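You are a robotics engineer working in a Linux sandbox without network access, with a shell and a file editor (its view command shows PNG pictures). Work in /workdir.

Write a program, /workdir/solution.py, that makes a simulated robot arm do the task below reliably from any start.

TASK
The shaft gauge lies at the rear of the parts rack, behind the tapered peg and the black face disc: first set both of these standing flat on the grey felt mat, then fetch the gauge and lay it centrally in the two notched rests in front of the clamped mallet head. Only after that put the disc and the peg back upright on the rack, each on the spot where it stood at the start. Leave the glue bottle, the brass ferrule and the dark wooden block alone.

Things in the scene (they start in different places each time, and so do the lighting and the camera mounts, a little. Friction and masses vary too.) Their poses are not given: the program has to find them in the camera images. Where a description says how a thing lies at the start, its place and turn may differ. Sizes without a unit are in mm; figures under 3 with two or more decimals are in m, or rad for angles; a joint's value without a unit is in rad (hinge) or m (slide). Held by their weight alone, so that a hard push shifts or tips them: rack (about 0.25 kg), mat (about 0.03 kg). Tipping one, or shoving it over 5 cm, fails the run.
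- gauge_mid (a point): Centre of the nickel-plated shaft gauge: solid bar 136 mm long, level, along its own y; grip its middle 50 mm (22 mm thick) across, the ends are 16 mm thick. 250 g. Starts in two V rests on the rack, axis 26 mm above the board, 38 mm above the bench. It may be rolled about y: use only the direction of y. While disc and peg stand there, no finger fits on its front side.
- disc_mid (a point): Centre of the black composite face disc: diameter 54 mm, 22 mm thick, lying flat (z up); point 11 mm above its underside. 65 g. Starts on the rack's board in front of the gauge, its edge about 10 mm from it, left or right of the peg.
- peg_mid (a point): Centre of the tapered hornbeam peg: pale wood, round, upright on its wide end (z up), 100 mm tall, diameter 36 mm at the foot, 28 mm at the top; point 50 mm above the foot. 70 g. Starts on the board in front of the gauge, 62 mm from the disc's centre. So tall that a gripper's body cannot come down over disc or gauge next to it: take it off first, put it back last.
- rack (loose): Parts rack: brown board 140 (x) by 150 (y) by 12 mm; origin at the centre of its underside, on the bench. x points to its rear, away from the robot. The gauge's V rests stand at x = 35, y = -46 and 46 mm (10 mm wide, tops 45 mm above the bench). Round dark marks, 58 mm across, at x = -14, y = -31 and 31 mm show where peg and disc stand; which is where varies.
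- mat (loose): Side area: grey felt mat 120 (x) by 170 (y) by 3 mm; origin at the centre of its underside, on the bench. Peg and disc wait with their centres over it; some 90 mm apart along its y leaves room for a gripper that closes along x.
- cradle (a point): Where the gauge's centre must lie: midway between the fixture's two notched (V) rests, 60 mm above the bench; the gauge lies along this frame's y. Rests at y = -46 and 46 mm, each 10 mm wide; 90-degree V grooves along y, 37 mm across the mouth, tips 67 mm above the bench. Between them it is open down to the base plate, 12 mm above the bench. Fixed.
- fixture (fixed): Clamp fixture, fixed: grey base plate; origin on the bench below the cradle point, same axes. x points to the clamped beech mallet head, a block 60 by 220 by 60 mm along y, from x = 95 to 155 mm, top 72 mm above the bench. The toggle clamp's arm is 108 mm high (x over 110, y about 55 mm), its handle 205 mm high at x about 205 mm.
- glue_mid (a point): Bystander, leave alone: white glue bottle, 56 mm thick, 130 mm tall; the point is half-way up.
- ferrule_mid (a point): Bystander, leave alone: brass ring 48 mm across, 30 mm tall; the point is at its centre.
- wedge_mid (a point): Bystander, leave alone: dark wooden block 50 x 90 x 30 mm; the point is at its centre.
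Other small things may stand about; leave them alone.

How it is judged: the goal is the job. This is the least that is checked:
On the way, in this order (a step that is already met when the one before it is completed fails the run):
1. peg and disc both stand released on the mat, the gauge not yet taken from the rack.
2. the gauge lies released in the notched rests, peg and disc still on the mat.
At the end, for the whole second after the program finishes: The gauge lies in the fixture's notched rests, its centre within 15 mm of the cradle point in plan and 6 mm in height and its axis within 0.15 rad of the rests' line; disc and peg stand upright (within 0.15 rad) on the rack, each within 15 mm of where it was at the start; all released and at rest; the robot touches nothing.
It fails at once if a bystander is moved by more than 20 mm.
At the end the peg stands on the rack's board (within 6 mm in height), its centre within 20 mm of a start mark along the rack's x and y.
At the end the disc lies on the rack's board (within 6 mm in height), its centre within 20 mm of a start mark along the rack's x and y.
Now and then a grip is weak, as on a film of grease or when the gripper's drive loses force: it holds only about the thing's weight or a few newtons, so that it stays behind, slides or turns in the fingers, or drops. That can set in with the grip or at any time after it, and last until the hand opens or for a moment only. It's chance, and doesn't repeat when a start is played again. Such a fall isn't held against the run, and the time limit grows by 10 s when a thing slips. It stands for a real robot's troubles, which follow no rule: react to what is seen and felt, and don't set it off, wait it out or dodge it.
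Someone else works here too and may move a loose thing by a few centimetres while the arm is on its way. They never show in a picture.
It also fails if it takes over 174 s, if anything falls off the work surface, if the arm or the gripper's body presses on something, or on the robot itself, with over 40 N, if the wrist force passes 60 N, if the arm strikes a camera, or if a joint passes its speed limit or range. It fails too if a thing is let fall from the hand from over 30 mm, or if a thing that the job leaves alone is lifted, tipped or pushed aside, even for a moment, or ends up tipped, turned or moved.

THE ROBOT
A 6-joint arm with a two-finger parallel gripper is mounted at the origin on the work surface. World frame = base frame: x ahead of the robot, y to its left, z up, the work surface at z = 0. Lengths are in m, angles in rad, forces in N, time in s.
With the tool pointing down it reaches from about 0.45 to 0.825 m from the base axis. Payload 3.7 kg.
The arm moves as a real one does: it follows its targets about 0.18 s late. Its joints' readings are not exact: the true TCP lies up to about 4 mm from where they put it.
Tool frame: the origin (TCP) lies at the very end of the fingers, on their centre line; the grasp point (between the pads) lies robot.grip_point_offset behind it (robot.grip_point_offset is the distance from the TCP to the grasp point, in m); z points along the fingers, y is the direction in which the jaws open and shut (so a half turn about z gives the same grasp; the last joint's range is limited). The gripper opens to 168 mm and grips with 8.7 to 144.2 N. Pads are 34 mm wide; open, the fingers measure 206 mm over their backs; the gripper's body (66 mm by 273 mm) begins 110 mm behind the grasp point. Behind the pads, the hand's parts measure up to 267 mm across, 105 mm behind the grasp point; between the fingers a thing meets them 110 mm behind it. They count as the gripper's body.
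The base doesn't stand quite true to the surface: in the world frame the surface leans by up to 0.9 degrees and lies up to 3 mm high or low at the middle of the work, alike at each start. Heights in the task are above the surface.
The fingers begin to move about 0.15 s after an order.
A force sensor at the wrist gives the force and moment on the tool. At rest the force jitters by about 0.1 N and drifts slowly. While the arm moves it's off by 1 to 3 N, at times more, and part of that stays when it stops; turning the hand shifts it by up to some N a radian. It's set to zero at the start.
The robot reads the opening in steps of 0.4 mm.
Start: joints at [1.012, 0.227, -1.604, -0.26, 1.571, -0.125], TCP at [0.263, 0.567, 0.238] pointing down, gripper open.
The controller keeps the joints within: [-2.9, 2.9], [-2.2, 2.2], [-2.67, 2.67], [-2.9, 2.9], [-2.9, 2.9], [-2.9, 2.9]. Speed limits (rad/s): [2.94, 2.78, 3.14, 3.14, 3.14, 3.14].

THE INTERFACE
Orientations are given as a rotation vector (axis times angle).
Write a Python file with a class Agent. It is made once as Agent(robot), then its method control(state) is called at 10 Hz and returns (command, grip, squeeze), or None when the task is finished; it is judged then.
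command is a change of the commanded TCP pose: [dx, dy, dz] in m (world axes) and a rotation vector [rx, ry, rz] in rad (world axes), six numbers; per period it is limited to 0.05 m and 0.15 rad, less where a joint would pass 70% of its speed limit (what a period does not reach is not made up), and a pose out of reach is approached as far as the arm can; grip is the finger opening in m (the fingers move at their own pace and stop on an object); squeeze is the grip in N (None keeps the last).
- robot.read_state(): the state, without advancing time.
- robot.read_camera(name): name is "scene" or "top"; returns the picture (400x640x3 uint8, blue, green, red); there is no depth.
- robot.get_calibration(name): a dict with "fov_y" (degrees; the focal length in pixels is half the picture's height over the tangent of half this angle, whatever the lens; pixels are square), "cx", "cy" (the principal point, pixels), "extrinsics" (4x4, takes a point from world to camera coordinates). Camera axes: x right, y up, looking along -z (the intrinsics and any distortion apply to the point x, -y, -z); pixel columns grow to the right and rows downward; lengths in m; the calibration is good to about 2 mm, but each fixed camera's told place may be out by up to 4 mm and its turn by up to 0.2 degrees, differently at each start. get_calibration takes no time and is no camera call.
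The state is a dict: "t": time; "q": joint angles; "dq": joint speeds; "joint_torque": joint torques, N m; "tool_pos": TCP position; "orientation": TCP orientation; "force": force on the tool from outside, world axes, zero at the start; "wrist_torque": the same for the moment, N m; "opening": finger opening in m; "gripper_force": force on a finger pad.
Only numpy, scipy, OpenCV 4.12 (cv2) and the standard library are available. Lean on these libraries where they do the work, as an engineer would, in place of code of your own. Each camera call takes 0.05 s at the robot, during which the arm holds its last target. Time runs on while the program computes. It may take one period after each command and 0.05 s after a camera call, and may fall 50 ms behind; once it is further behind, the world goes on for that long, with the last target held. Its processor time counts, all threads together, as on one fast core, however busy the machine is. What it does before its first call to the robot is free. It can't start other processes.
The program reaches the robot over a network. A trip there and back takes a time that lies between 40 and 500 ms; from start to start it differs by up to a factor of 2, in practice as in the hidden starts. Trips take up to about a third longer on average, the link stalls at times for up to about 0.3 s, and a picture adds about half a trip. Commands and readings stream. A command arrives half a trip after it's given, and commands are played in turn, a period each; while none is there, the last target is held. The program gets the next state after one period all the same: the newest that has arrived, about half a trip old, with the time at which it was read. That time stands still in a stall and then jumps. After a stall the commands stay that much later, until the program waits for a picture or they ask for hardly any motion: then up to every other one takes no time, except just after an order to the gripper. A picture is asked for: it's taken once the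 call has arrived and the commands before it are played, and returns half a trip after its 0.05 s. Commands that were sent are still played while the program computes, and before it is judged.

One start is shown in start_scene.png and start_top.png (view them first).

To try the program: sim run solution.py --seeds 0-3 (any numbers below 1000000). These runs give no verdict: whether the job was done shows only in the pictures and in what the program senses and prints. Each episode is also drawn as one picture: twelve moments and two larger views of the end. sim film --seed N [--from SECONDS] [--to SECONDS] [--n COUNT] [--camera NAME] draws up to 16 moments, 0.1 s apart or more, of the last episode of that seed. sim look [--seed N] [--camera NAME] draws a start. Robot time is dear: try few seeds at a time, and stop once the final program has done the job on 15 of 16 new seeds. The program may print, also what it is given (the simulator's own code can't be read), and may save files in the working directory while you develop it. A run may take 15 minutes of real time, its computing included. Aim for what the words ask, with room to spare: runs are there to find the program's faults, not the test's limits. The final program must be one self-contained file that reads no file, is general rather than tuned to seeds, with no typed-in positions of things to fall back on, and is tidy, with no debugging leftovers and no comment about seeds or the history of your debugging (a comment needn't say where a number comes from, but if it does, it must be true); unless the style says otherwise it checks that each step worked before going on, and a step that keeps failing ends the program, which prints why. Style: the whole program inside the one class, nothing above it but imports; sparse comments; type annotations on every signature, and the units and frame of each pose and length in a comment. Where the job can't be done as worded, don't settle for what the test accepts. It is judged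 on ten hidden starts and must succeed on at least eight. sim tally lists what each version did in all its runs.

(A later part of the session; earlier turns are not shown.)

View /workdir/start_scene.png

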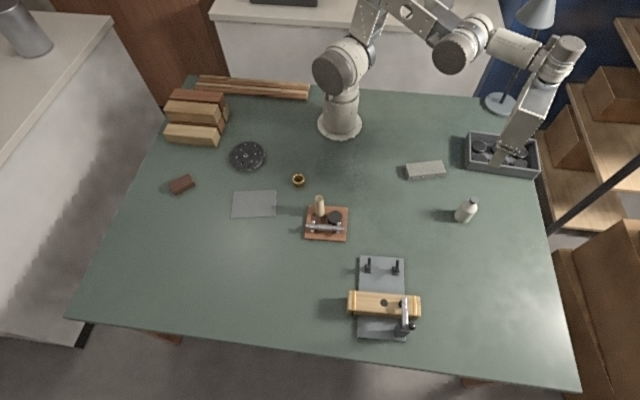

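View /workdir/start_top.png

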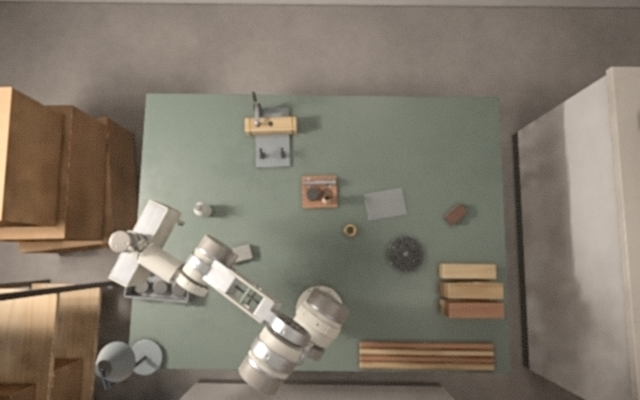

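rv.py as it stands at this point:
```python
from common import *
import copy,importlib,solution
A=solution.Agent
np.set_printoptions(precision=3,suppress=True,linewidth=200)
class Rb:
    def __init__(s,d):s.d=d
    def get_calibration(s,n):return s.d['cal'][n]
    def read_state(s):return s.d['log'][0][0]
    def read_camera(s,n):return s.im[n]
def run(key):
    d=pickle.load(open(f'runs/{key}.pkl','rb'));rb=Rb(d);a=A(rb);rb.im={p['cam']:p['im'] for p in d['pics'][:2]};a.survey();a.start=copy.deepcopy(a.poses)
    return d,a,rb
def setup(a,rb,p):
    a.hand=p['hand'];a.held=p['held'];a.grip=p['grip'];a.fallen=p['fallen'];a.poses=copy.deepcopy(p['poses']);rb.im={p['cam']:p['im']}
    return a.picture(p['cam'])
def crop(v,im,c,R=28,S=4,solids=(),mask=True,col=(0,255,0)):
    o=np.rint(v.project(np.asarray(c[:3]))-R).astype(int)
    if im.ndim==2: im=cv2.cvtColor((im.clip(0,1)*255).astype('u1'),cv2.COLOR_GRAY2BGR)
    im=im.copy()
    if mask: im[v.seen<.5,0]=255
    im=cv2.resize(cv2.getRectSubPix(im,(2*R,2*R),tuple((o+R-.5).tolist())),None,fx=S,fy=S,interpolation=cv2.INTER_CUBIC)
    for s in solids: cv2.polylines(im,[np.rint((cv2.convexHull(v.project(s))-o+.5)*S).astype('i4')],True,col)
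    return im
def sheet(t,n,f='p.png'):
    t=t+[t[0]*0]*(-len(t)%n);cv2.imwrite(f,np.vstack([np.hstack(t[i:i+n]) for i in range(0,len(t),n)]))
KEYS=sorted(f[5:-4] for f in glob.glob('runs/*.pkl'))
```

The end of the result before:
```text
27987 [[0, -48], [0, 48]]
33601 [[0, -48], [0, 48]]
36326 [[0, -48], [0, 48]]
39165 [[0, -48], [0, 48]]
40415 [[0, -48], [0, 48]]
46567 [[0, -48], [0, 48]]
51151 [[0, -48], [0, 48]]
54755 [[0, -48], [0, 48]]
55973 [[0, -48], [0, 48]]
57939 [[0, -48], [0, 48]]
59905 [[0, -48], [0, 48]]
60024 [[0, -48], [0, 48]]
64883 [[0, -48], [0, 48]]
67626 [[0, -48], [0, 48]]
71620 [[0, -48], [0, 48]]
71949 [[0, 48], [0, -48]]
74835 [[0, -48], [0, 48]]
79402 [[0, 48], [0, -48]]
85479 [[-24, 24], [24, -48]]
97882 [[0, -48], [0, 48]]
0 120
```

```bash
cd /workdir && python3 mkdbg.py dbg.py; sim run dbg.py --seeds 203
```

```text
seed 203: ran (105.82 s, 1.88 s of it while the program computed)
  peaks (forces smoothed over 0.04 s; joint_speed as a share of its limit): {'wrist_N': 20.47, 'joint_speed': 0.53}; upsets: ['mat was moved 23 mm at 15.5 s']
  printed:
    key 85479
       {'fixture': [0.472, 0.19, 0.0, -0.085], 'rack': [0.398, -0.316, 0.0, 0.026], 'mat': [0.588, -0.01, 0.0, -0.035], 'bottle': [0.339, 0.549, 0.0, 0.0]} {'peg': [-17.8, 30.5], 'disc': [-7.5, -30.1]} [-0.9346  3.7026 -7.4   ]
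    0.0 s: taking the peg to the mat
       17.0 moved mat [-8.6 18.   0.  59.6] hand [ 0.56  0.01  0.1  -1.54  0.  ]
       touch [-1.2 -0.2  5.2] dz -0.2 width 30.3
       25.5 moved peg [ -1.6   4.3   0.  -61.1] hand [ 0.48  0.01  0.14 -1.54  0.  ]
       miss [5.2 3.8] yaws 0.03 -1.54 origin [-5.1  3.9]
    25.5 s: taking the disc to the mat
       touch [-1.1  0.3  5.5] dz -0.0 width 53.5
       miss [-4.   4.1] yaws 0.16 -0.24 origin [-4.2  1. ]
    42.2 s: taking the gauge to the fixture
       touch [-1.6 -0.7  3.6] dz -0.1 width 21.7
       axial 10
    58.3 s: taking the gauge to the fixture
       touch [-9.1 -2.  14.6] dz -0.2 width 21.7
       axial 0
    71.3 s: taking the disc to the rack
       touch [-1.1  0.3  3.3] dz 0.3 width 53.5
       touch [-0.3  0.4  5.5] dz 0.3 width 53.5
       miss [ 1.6 -8.4] yaws -0.24 0.16 origin [-6.4  4.9]
    88.6 s: taking the peg to the rack
       touch [-0.8  1.   6.9] dz -0.0 width 30.3
       miss [-3.   0.6] yaws 0.81 0.03 origin [-5.3  4. ]
    104.1 s: done
    cpu 4.7
     final gauge [0. 0. 0.]
     final disc [ 1.6 -8.4  0. ]
     final peg [-6.   1.4  0. ]
seed 203 drawn, picture: /workdir/pics/film_73_203.png
1 run
```

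```bash
cd /workdir && python3 - <<'E'
from rv import *
d,a,rb=run('85479')
T=[]
for p in d['pics']:
    if p['cam']!='scene':continue
    v=setup(a,rb,p);a.poses=copy.deepcopy(p.get('after',a.start))
    if p['t']>0 and not (20<p['t']<43 or p['t']>85): continue
    for n in('mat','rack'):
        if (n=='mat')==(20<p['t']<43):
            t=crop(v,p['im'],a.poses[n]+(0,0,.02,0),R=42,S=5,solids=a.solids('peg','disc',n)[:],mask=False)
            cv2.putText(t,'%.1f'%p['t'],(5,20),0,.7,(0,255,255),2);T.append(t)
sheet(T,4)
E
```

View /workdir/p.png

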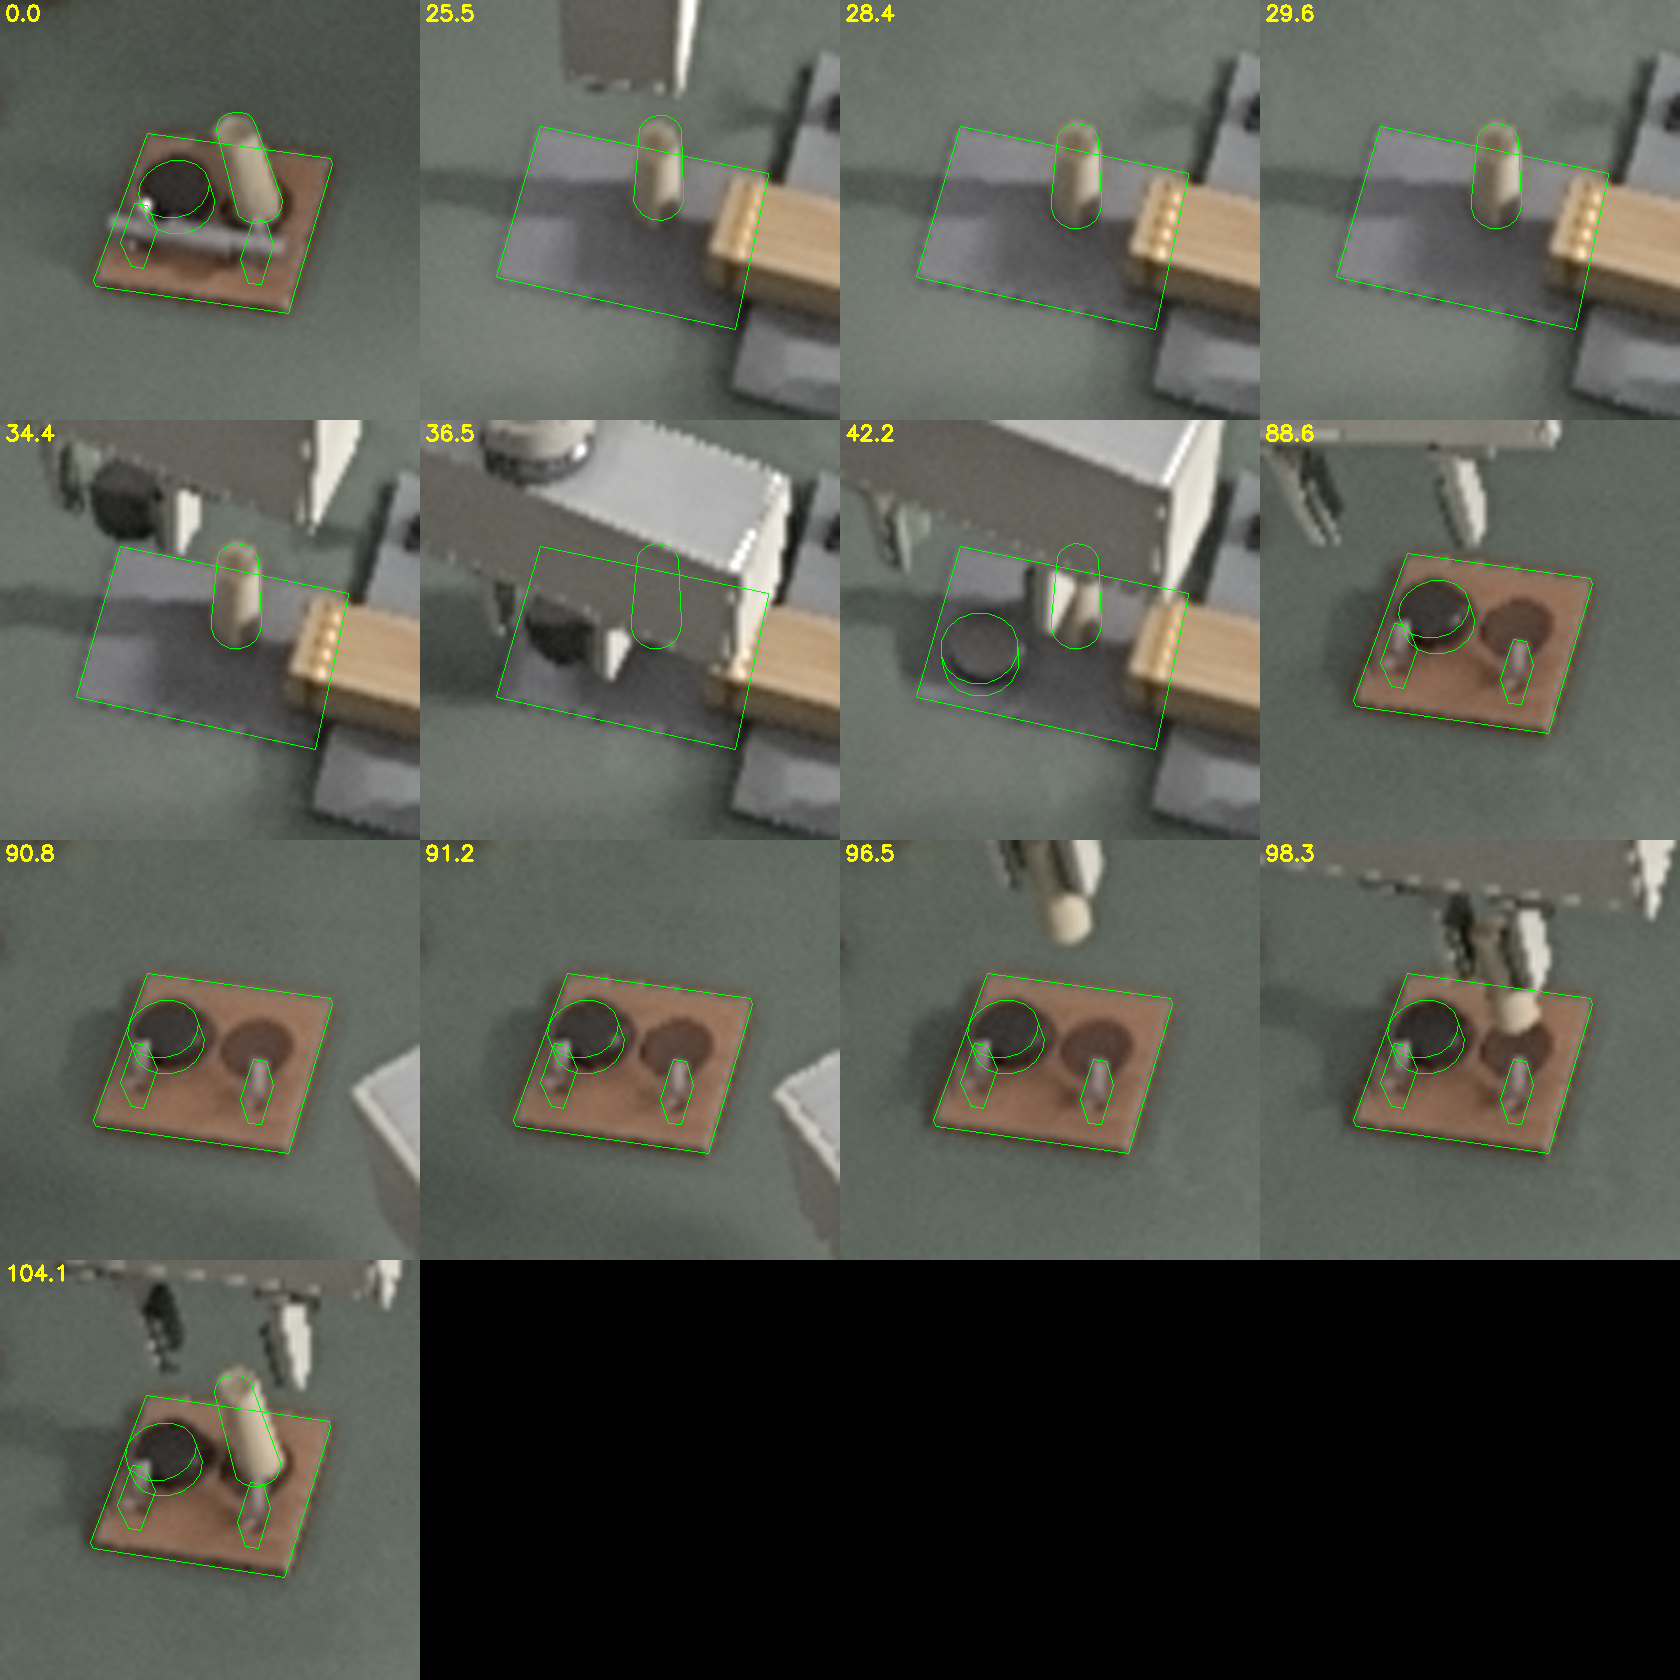

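```bash
cd /workdir && cp solution.py v13.py && sim run solution.py --seeds 208-215 | grep -v "taking the"
```

```text
seed 208: ran (100.72 s, 1.37 s of it while the program computed)
  peaks (forces smoothed over 0.04 s; joint_speed as a share of its limit): {'wrist_N': 28.15, 'joint_speed': 0.48}
  printed:
    99.2 s: done
seed 209: ran (84.38 s, 1.34 s of it while the program computed)
  peaks (forces smoothed over 0.04 s; joint_speed as a share of its limit): {'wrist_N': 19.89, 'joint_speed': 0.4}
  printed:
    82.8 s: done
seed 210: ran (93.53 s, 1.34 s of it while the program computed)
  peaks (forces smoothed over 0.04 s; joint_speed as a share of its limit): {'wrist_N': 14.57, 'joint_speed': 0.58}; upsets: ['mat was moved 23 mm at 3.3 s']
  printed:
    92.0 s: done
seed 211: ran (90.19 s, 1.32 s of it while the program computed)
  peaks (forces smoothed over 0.04 s; joint_speed as a share of its limit): {'wrist_N': 21.26, 'joint_speed': 0.46}; upsets: ['mat was moved 22 mm at 9.3 s']
  printed:
    88.7 s: done
seed 212: ran (169.62 s, 1.44 s of it while the program computed)
  peaks (forces smoothed over 0.04 s; joint_speed as a share of its limit): {'wrist_N': 19.14, 'joint_speed': 0.52}
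  printed:
    168.2 s: done
seed 213: ran (111.8 s, 2.09 s of it while the program computed)
  peaks (forces smoothed over 0.04 s; joint_speed as a share of its limit): {'wrist_N': 19.64, 'joint_speed': 0.51}
  printed:
    44.7 s: the gauge slipped from the fingers
    45.7 s: looking for the gauge
    49.0 s: found the gauge at [0.576 0.03  0.038 0.156]
    57.4 s: the gauge slipped from the fingers
    58.3 s: looking for the gauge
    61.6 s: found the gauge at [0.576 0.03  0.038 0.156]
    110.2 s: done
seed 214: ran (84.73 s, 1.47 s of it while the program computed)
  peaks (forces smoothed over 0.04 s; joint_speed as a share of its limit): {'wrist_N': 18.07, 'joint_speed': 0.56}; upsets: ['mat was moved 24 mm at 9.7 s']
  printed:
    83.1 s: done
seed 215: ran (94.06 s, 1.32 s of it while the program computed)
  peaks (forces smoothed over 0.04 s; joint_speed as a share of its limit): {'wrist_N': 15.79, 'joint_speed': 0.43}; upsets: ['mat was moved 25 mm at 10.7 s']
  printed:
    43.2 s: the grip on the gauge is weak
    92.5 s: done
seed 208 drawn, picture: /workdir/pics/film_81_208.png
seed 209 drawn, picture: /workdir/pics/film_81_209.png
seed 210 drawn, picture: /workdir/pics/film_81_210.png
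seed 211 drawn, picture: /workdir/pics/film_81_211.png
seed 212 drawn, picture: /workdir/pics/film_81_212.png
seed 213 drawn, picture: /workdir/pics/film_81_213.png
seed 214 drawn, picture: /workdir/pics/film_81_214.png
seed 215 drawn, picture: /workdir/pics/film_81_215.png
8 run
```

```bash
cd /workdir && sim run dbg.py --seeds 212
```

View /workdir/pics/film_81_212.png

```text
seed 212: ran (140.77 s, 2.19 s of it while the program computed)
  peaks (forces smoothed over 0.04 s; joint_speed as a share of its limit): {'wrist_N': 22.39, 'joint_speed': 0.44}
  printed:
    key 32449
       {'fixture': [0.543, 0.223, 0.0, 0.12], 'rack': [0.498, -0.384, 0.0, -0.032], 'mat': [0.524, -0.091, 0.0, 0.065], 'bottle': [0.489, 0.564, 0.0, 0.0]} {'peg': [-15.0, 30.2], 'disc': [-9.7, -41.0]} [ 2.515  -0.6614 -7.4   ]
    0.0 s: taking the peg to the mat
       touch [-1.8 -0.1  6.1] dz -0.1 width 30.3
       miss [ 1.2 -0.5] yaws -0.03 -1.6 origin [1.8 0.3]
    22.1 s: taking the disc to the mat
       touch [-1.2  0.   5.4] dz 0.5 width 53.5
       miss [-2.3 -2.8] yaws -0.03 -0.03 origin [1.2 2.1]
    37.4 s: taking the gauge to the fixture
       touch [-10.8  -2.5  13.1] dz 1.2 width 21.7
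       axial -12
    53.8 s: taking the gauge to the fixture
       touch [-12.3  -2.7  14.7] dz -0.2 width 21.7
       axial -10
    65.8 s: taking the gauge to the fixture
       touch [-3.9 -1.5  4. ] dz 9.7 width 21.7
       touch [0.6 1.2 3.8] dz 11.2 width 21.7
       axial 26
    79.0 s: taking the gauge to the fixture
    87.4 s: the fingers did not close on the gauge as they should
    88.1 s: looking for the gauge
       axial 22
    92.7 s: found the gauge at [0.54  0.245 0.06  0.12 ]
    92.7 s: taking the gauge to the fixture
       touch [-2.2  0.3  3.2] dz -2.7 width 21.7
       axial -12
    109.5 s: taking the gauge to the fixture
       touch [-10.   -2.7  12.8] dz -1.3 width 21.7
       axial 14
    122.6 s: taking the gauge to the fixture
       touch [-6.  -1.6  7.1] dz -1.2 width 21.7
       axial -12
    139.1 s: stopped: cannot get the gauge onto the fixture
    cpu 5.3
     final gauge [  1.4 -11.9   0. ]
     final disc [ 31.5 378.9  -9. ]
     final peg [ 44.4 214.1  -9. ]
seed 212 drawn, picture: /workdir/pics/film_82_212.png
1 run
```

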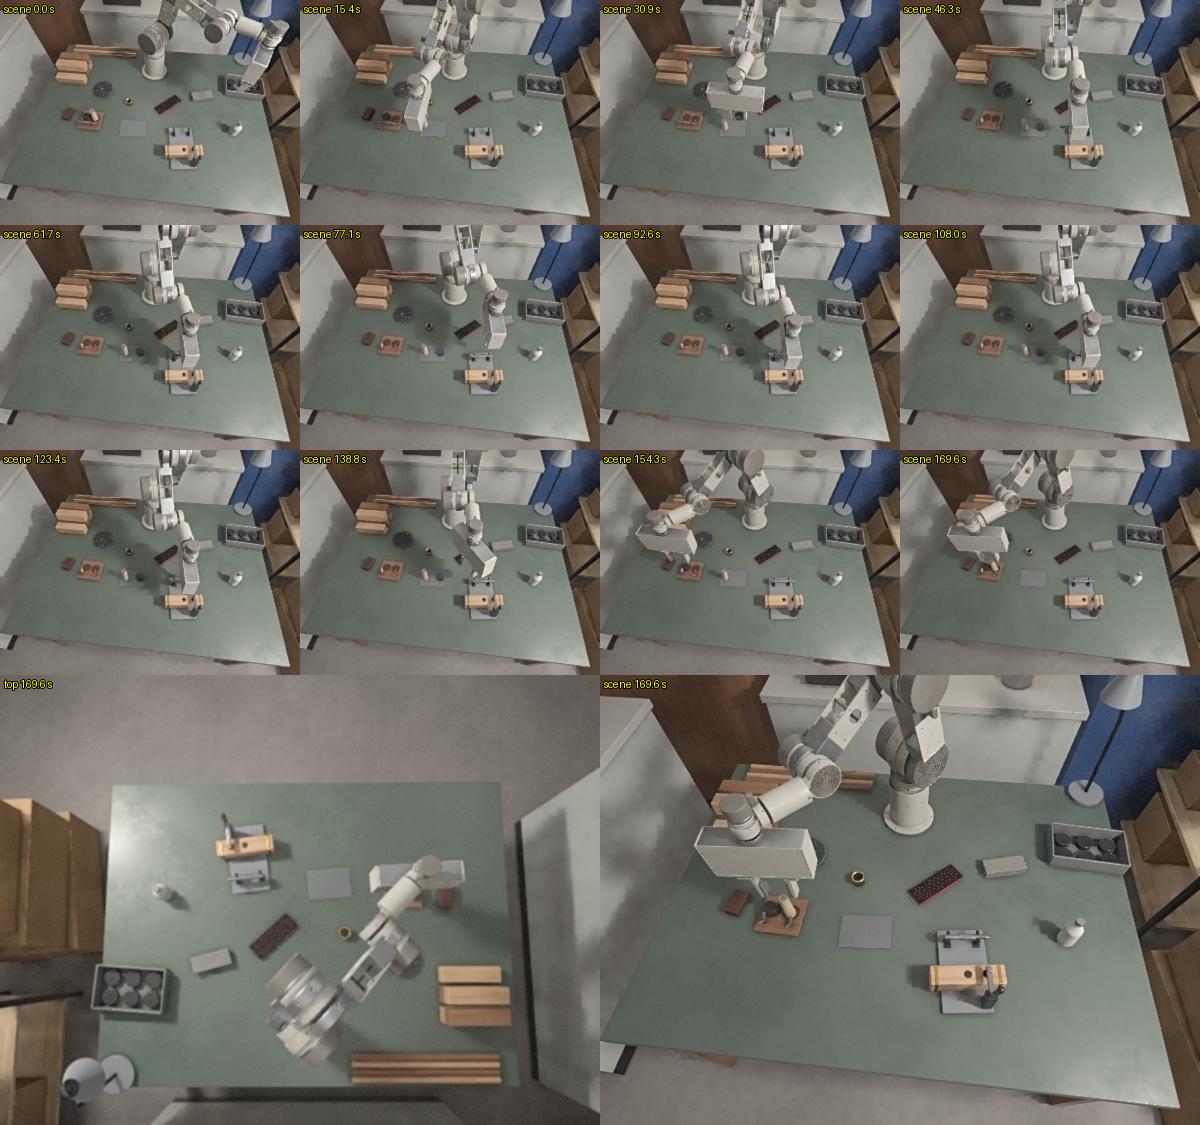

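```bash
cd /workdir && python3 - <<'E'
from rv import *
d,a,rb=run('32449')
T=[]
P=[p for p in d['pics'] if p['cam']=='scene' and (p['t']==0 or min(abs(p['t']-x) for x in(53.8,65.8,79,92.7,109.5,122.6,139.1))<.15)]
for p in P:
    v=setup(a,rb,p);a.tint(v,'scene');c=a.target('gauge','fixture');a.poses['gauge']=c
    v=v.without(a.distractions('gauge'))
    T+=[crop(v,p['im'],c,R=36,S=5,solids=[],mask=False),crop(v,v.colours['steel'],c,R=36,S=5,solids=a.solids('gauge'))]
    cv2.putText(T[-1],'%.1f'%p['t'],(5,20),0,.7,(0,255,255),2)
sheet(T,4)
E
```

View /workdir/p.png

```text
Traceback (most recent call last):
  File "<stdin>", line 6, in <module>
  File "/workdir/solution.py", line 279, in tint
    bases = [self.solids(base)[0] for base in ("rack", "mat", "fixture")]
             ~~~~~~~~~~~~~~~~~^^^
IndexError: list index out of range
```

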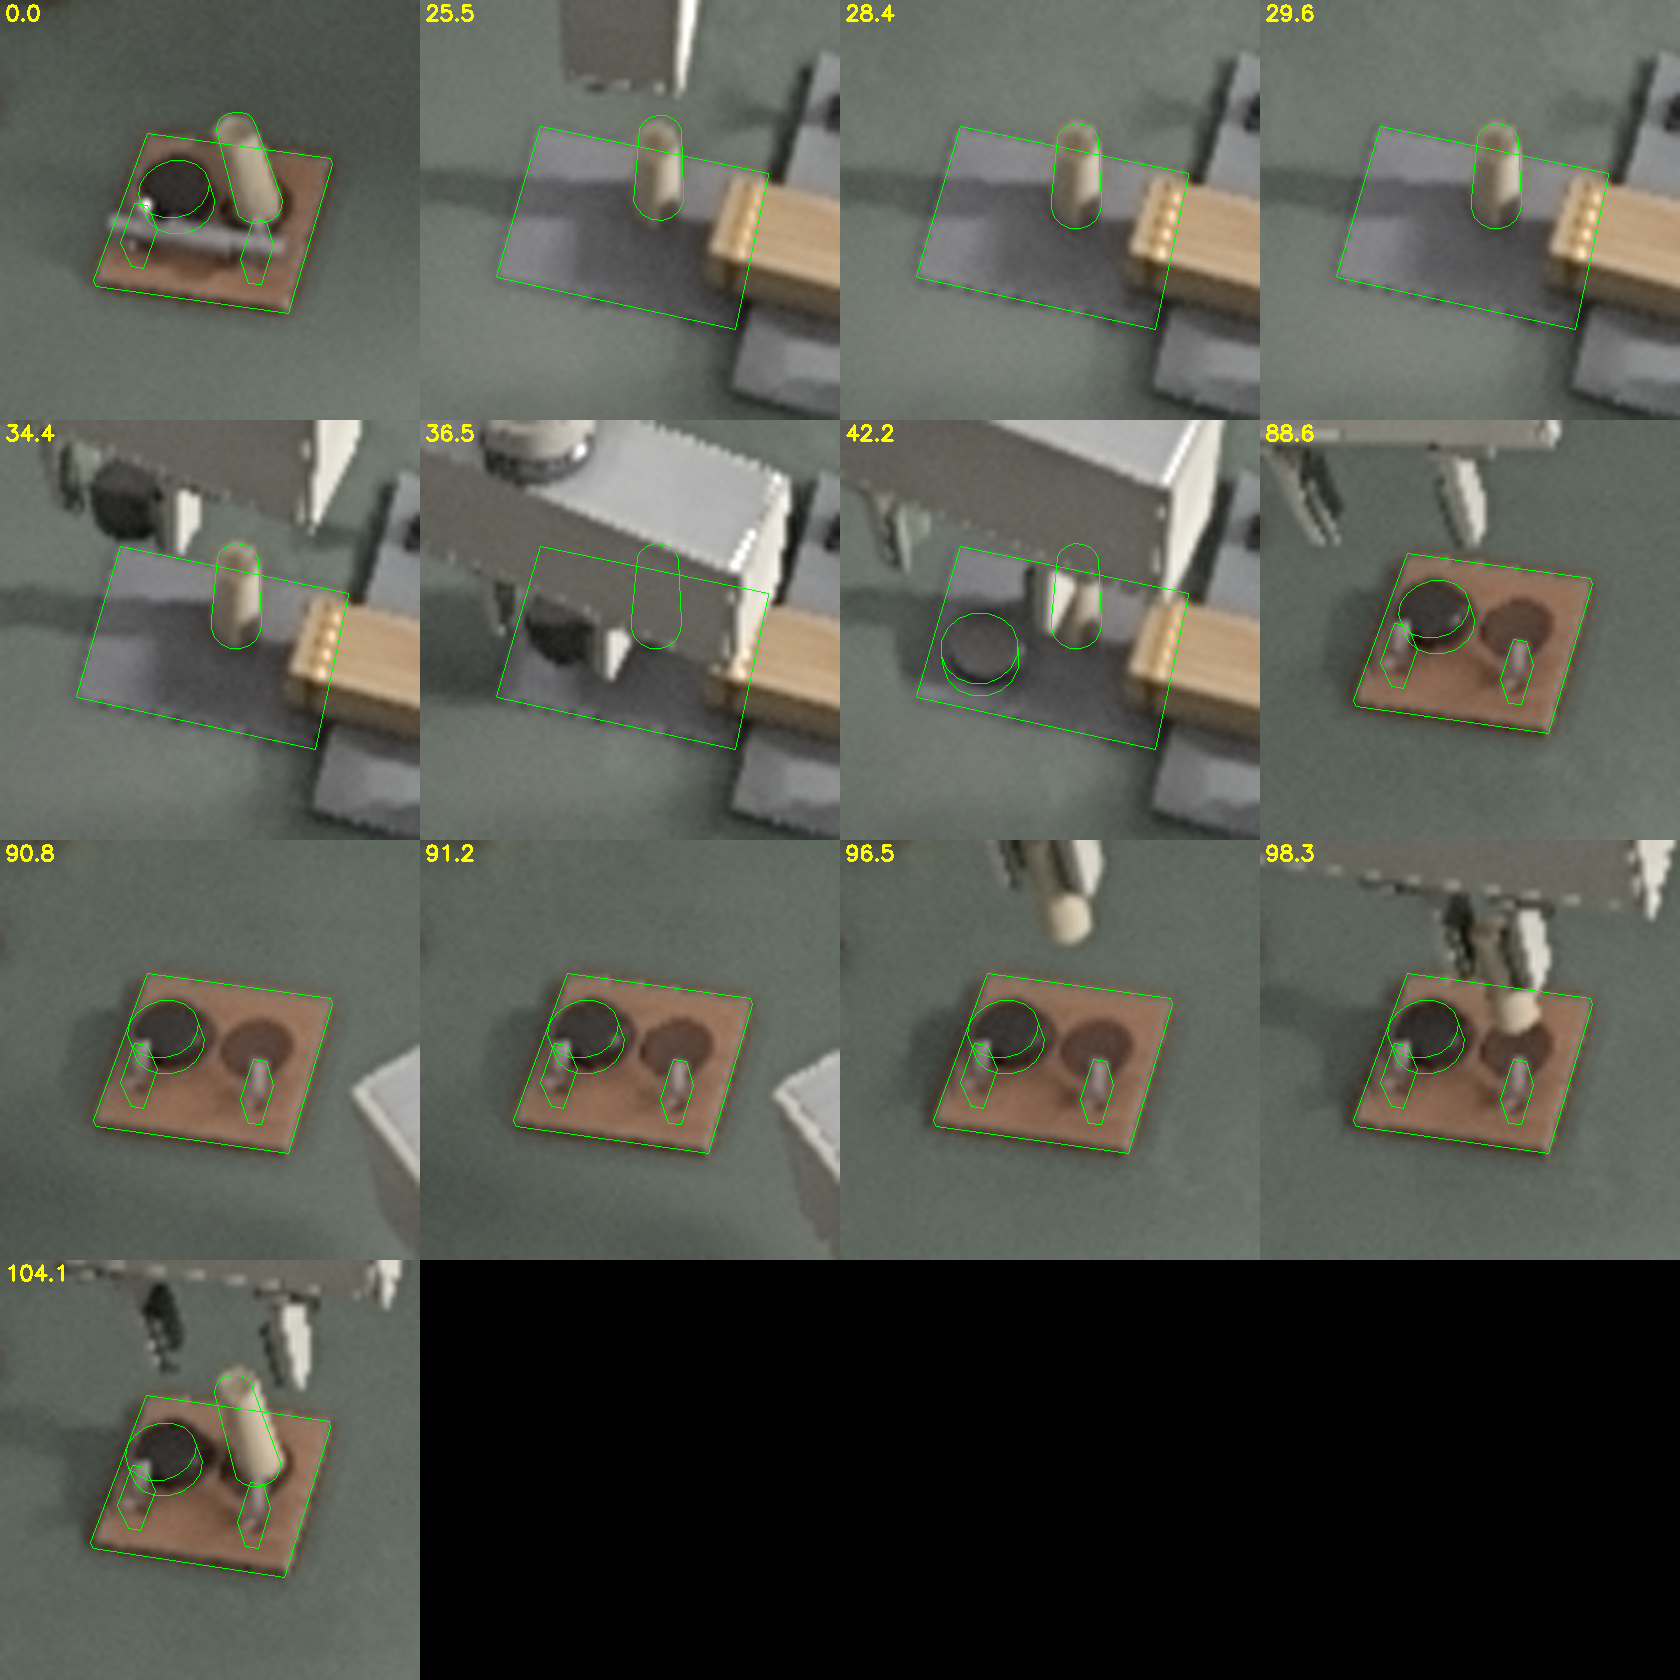

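```bash
cd /workdir && python3 - <<'E'
from rv import *
d,a,rb=run('32449')
T=[]
P=[p for p in d['pics'] if p['cam']=='scene' and (p['t']==0 or min(abs(p['t']-x) for x in(53.8,65.8,79,92.7,109.5,122.6,139.1))<.15)]
for p in P:
    v=setup(a,rb,p);a.poses=a.poses or copy.deepcopy(a.start);a.tint(v,'scene');c=a.target('gauge','fixture');a.poses['gauge']=c
    v=v.without(a.distractions('gauge'))
    T+=[crop(v,p['im'],c,R=36,S=5,solids=[],mask=False),crop(v,v.colours['steel'],c,R=36,S=5,solids=a.solids('gauge'))]
    cv2.putText(T[-1],'%.1f'%p['t'],(5,20),0,.7,(0,255,255),2)
sheet(T,4)
E
```

View /workdir/p.png

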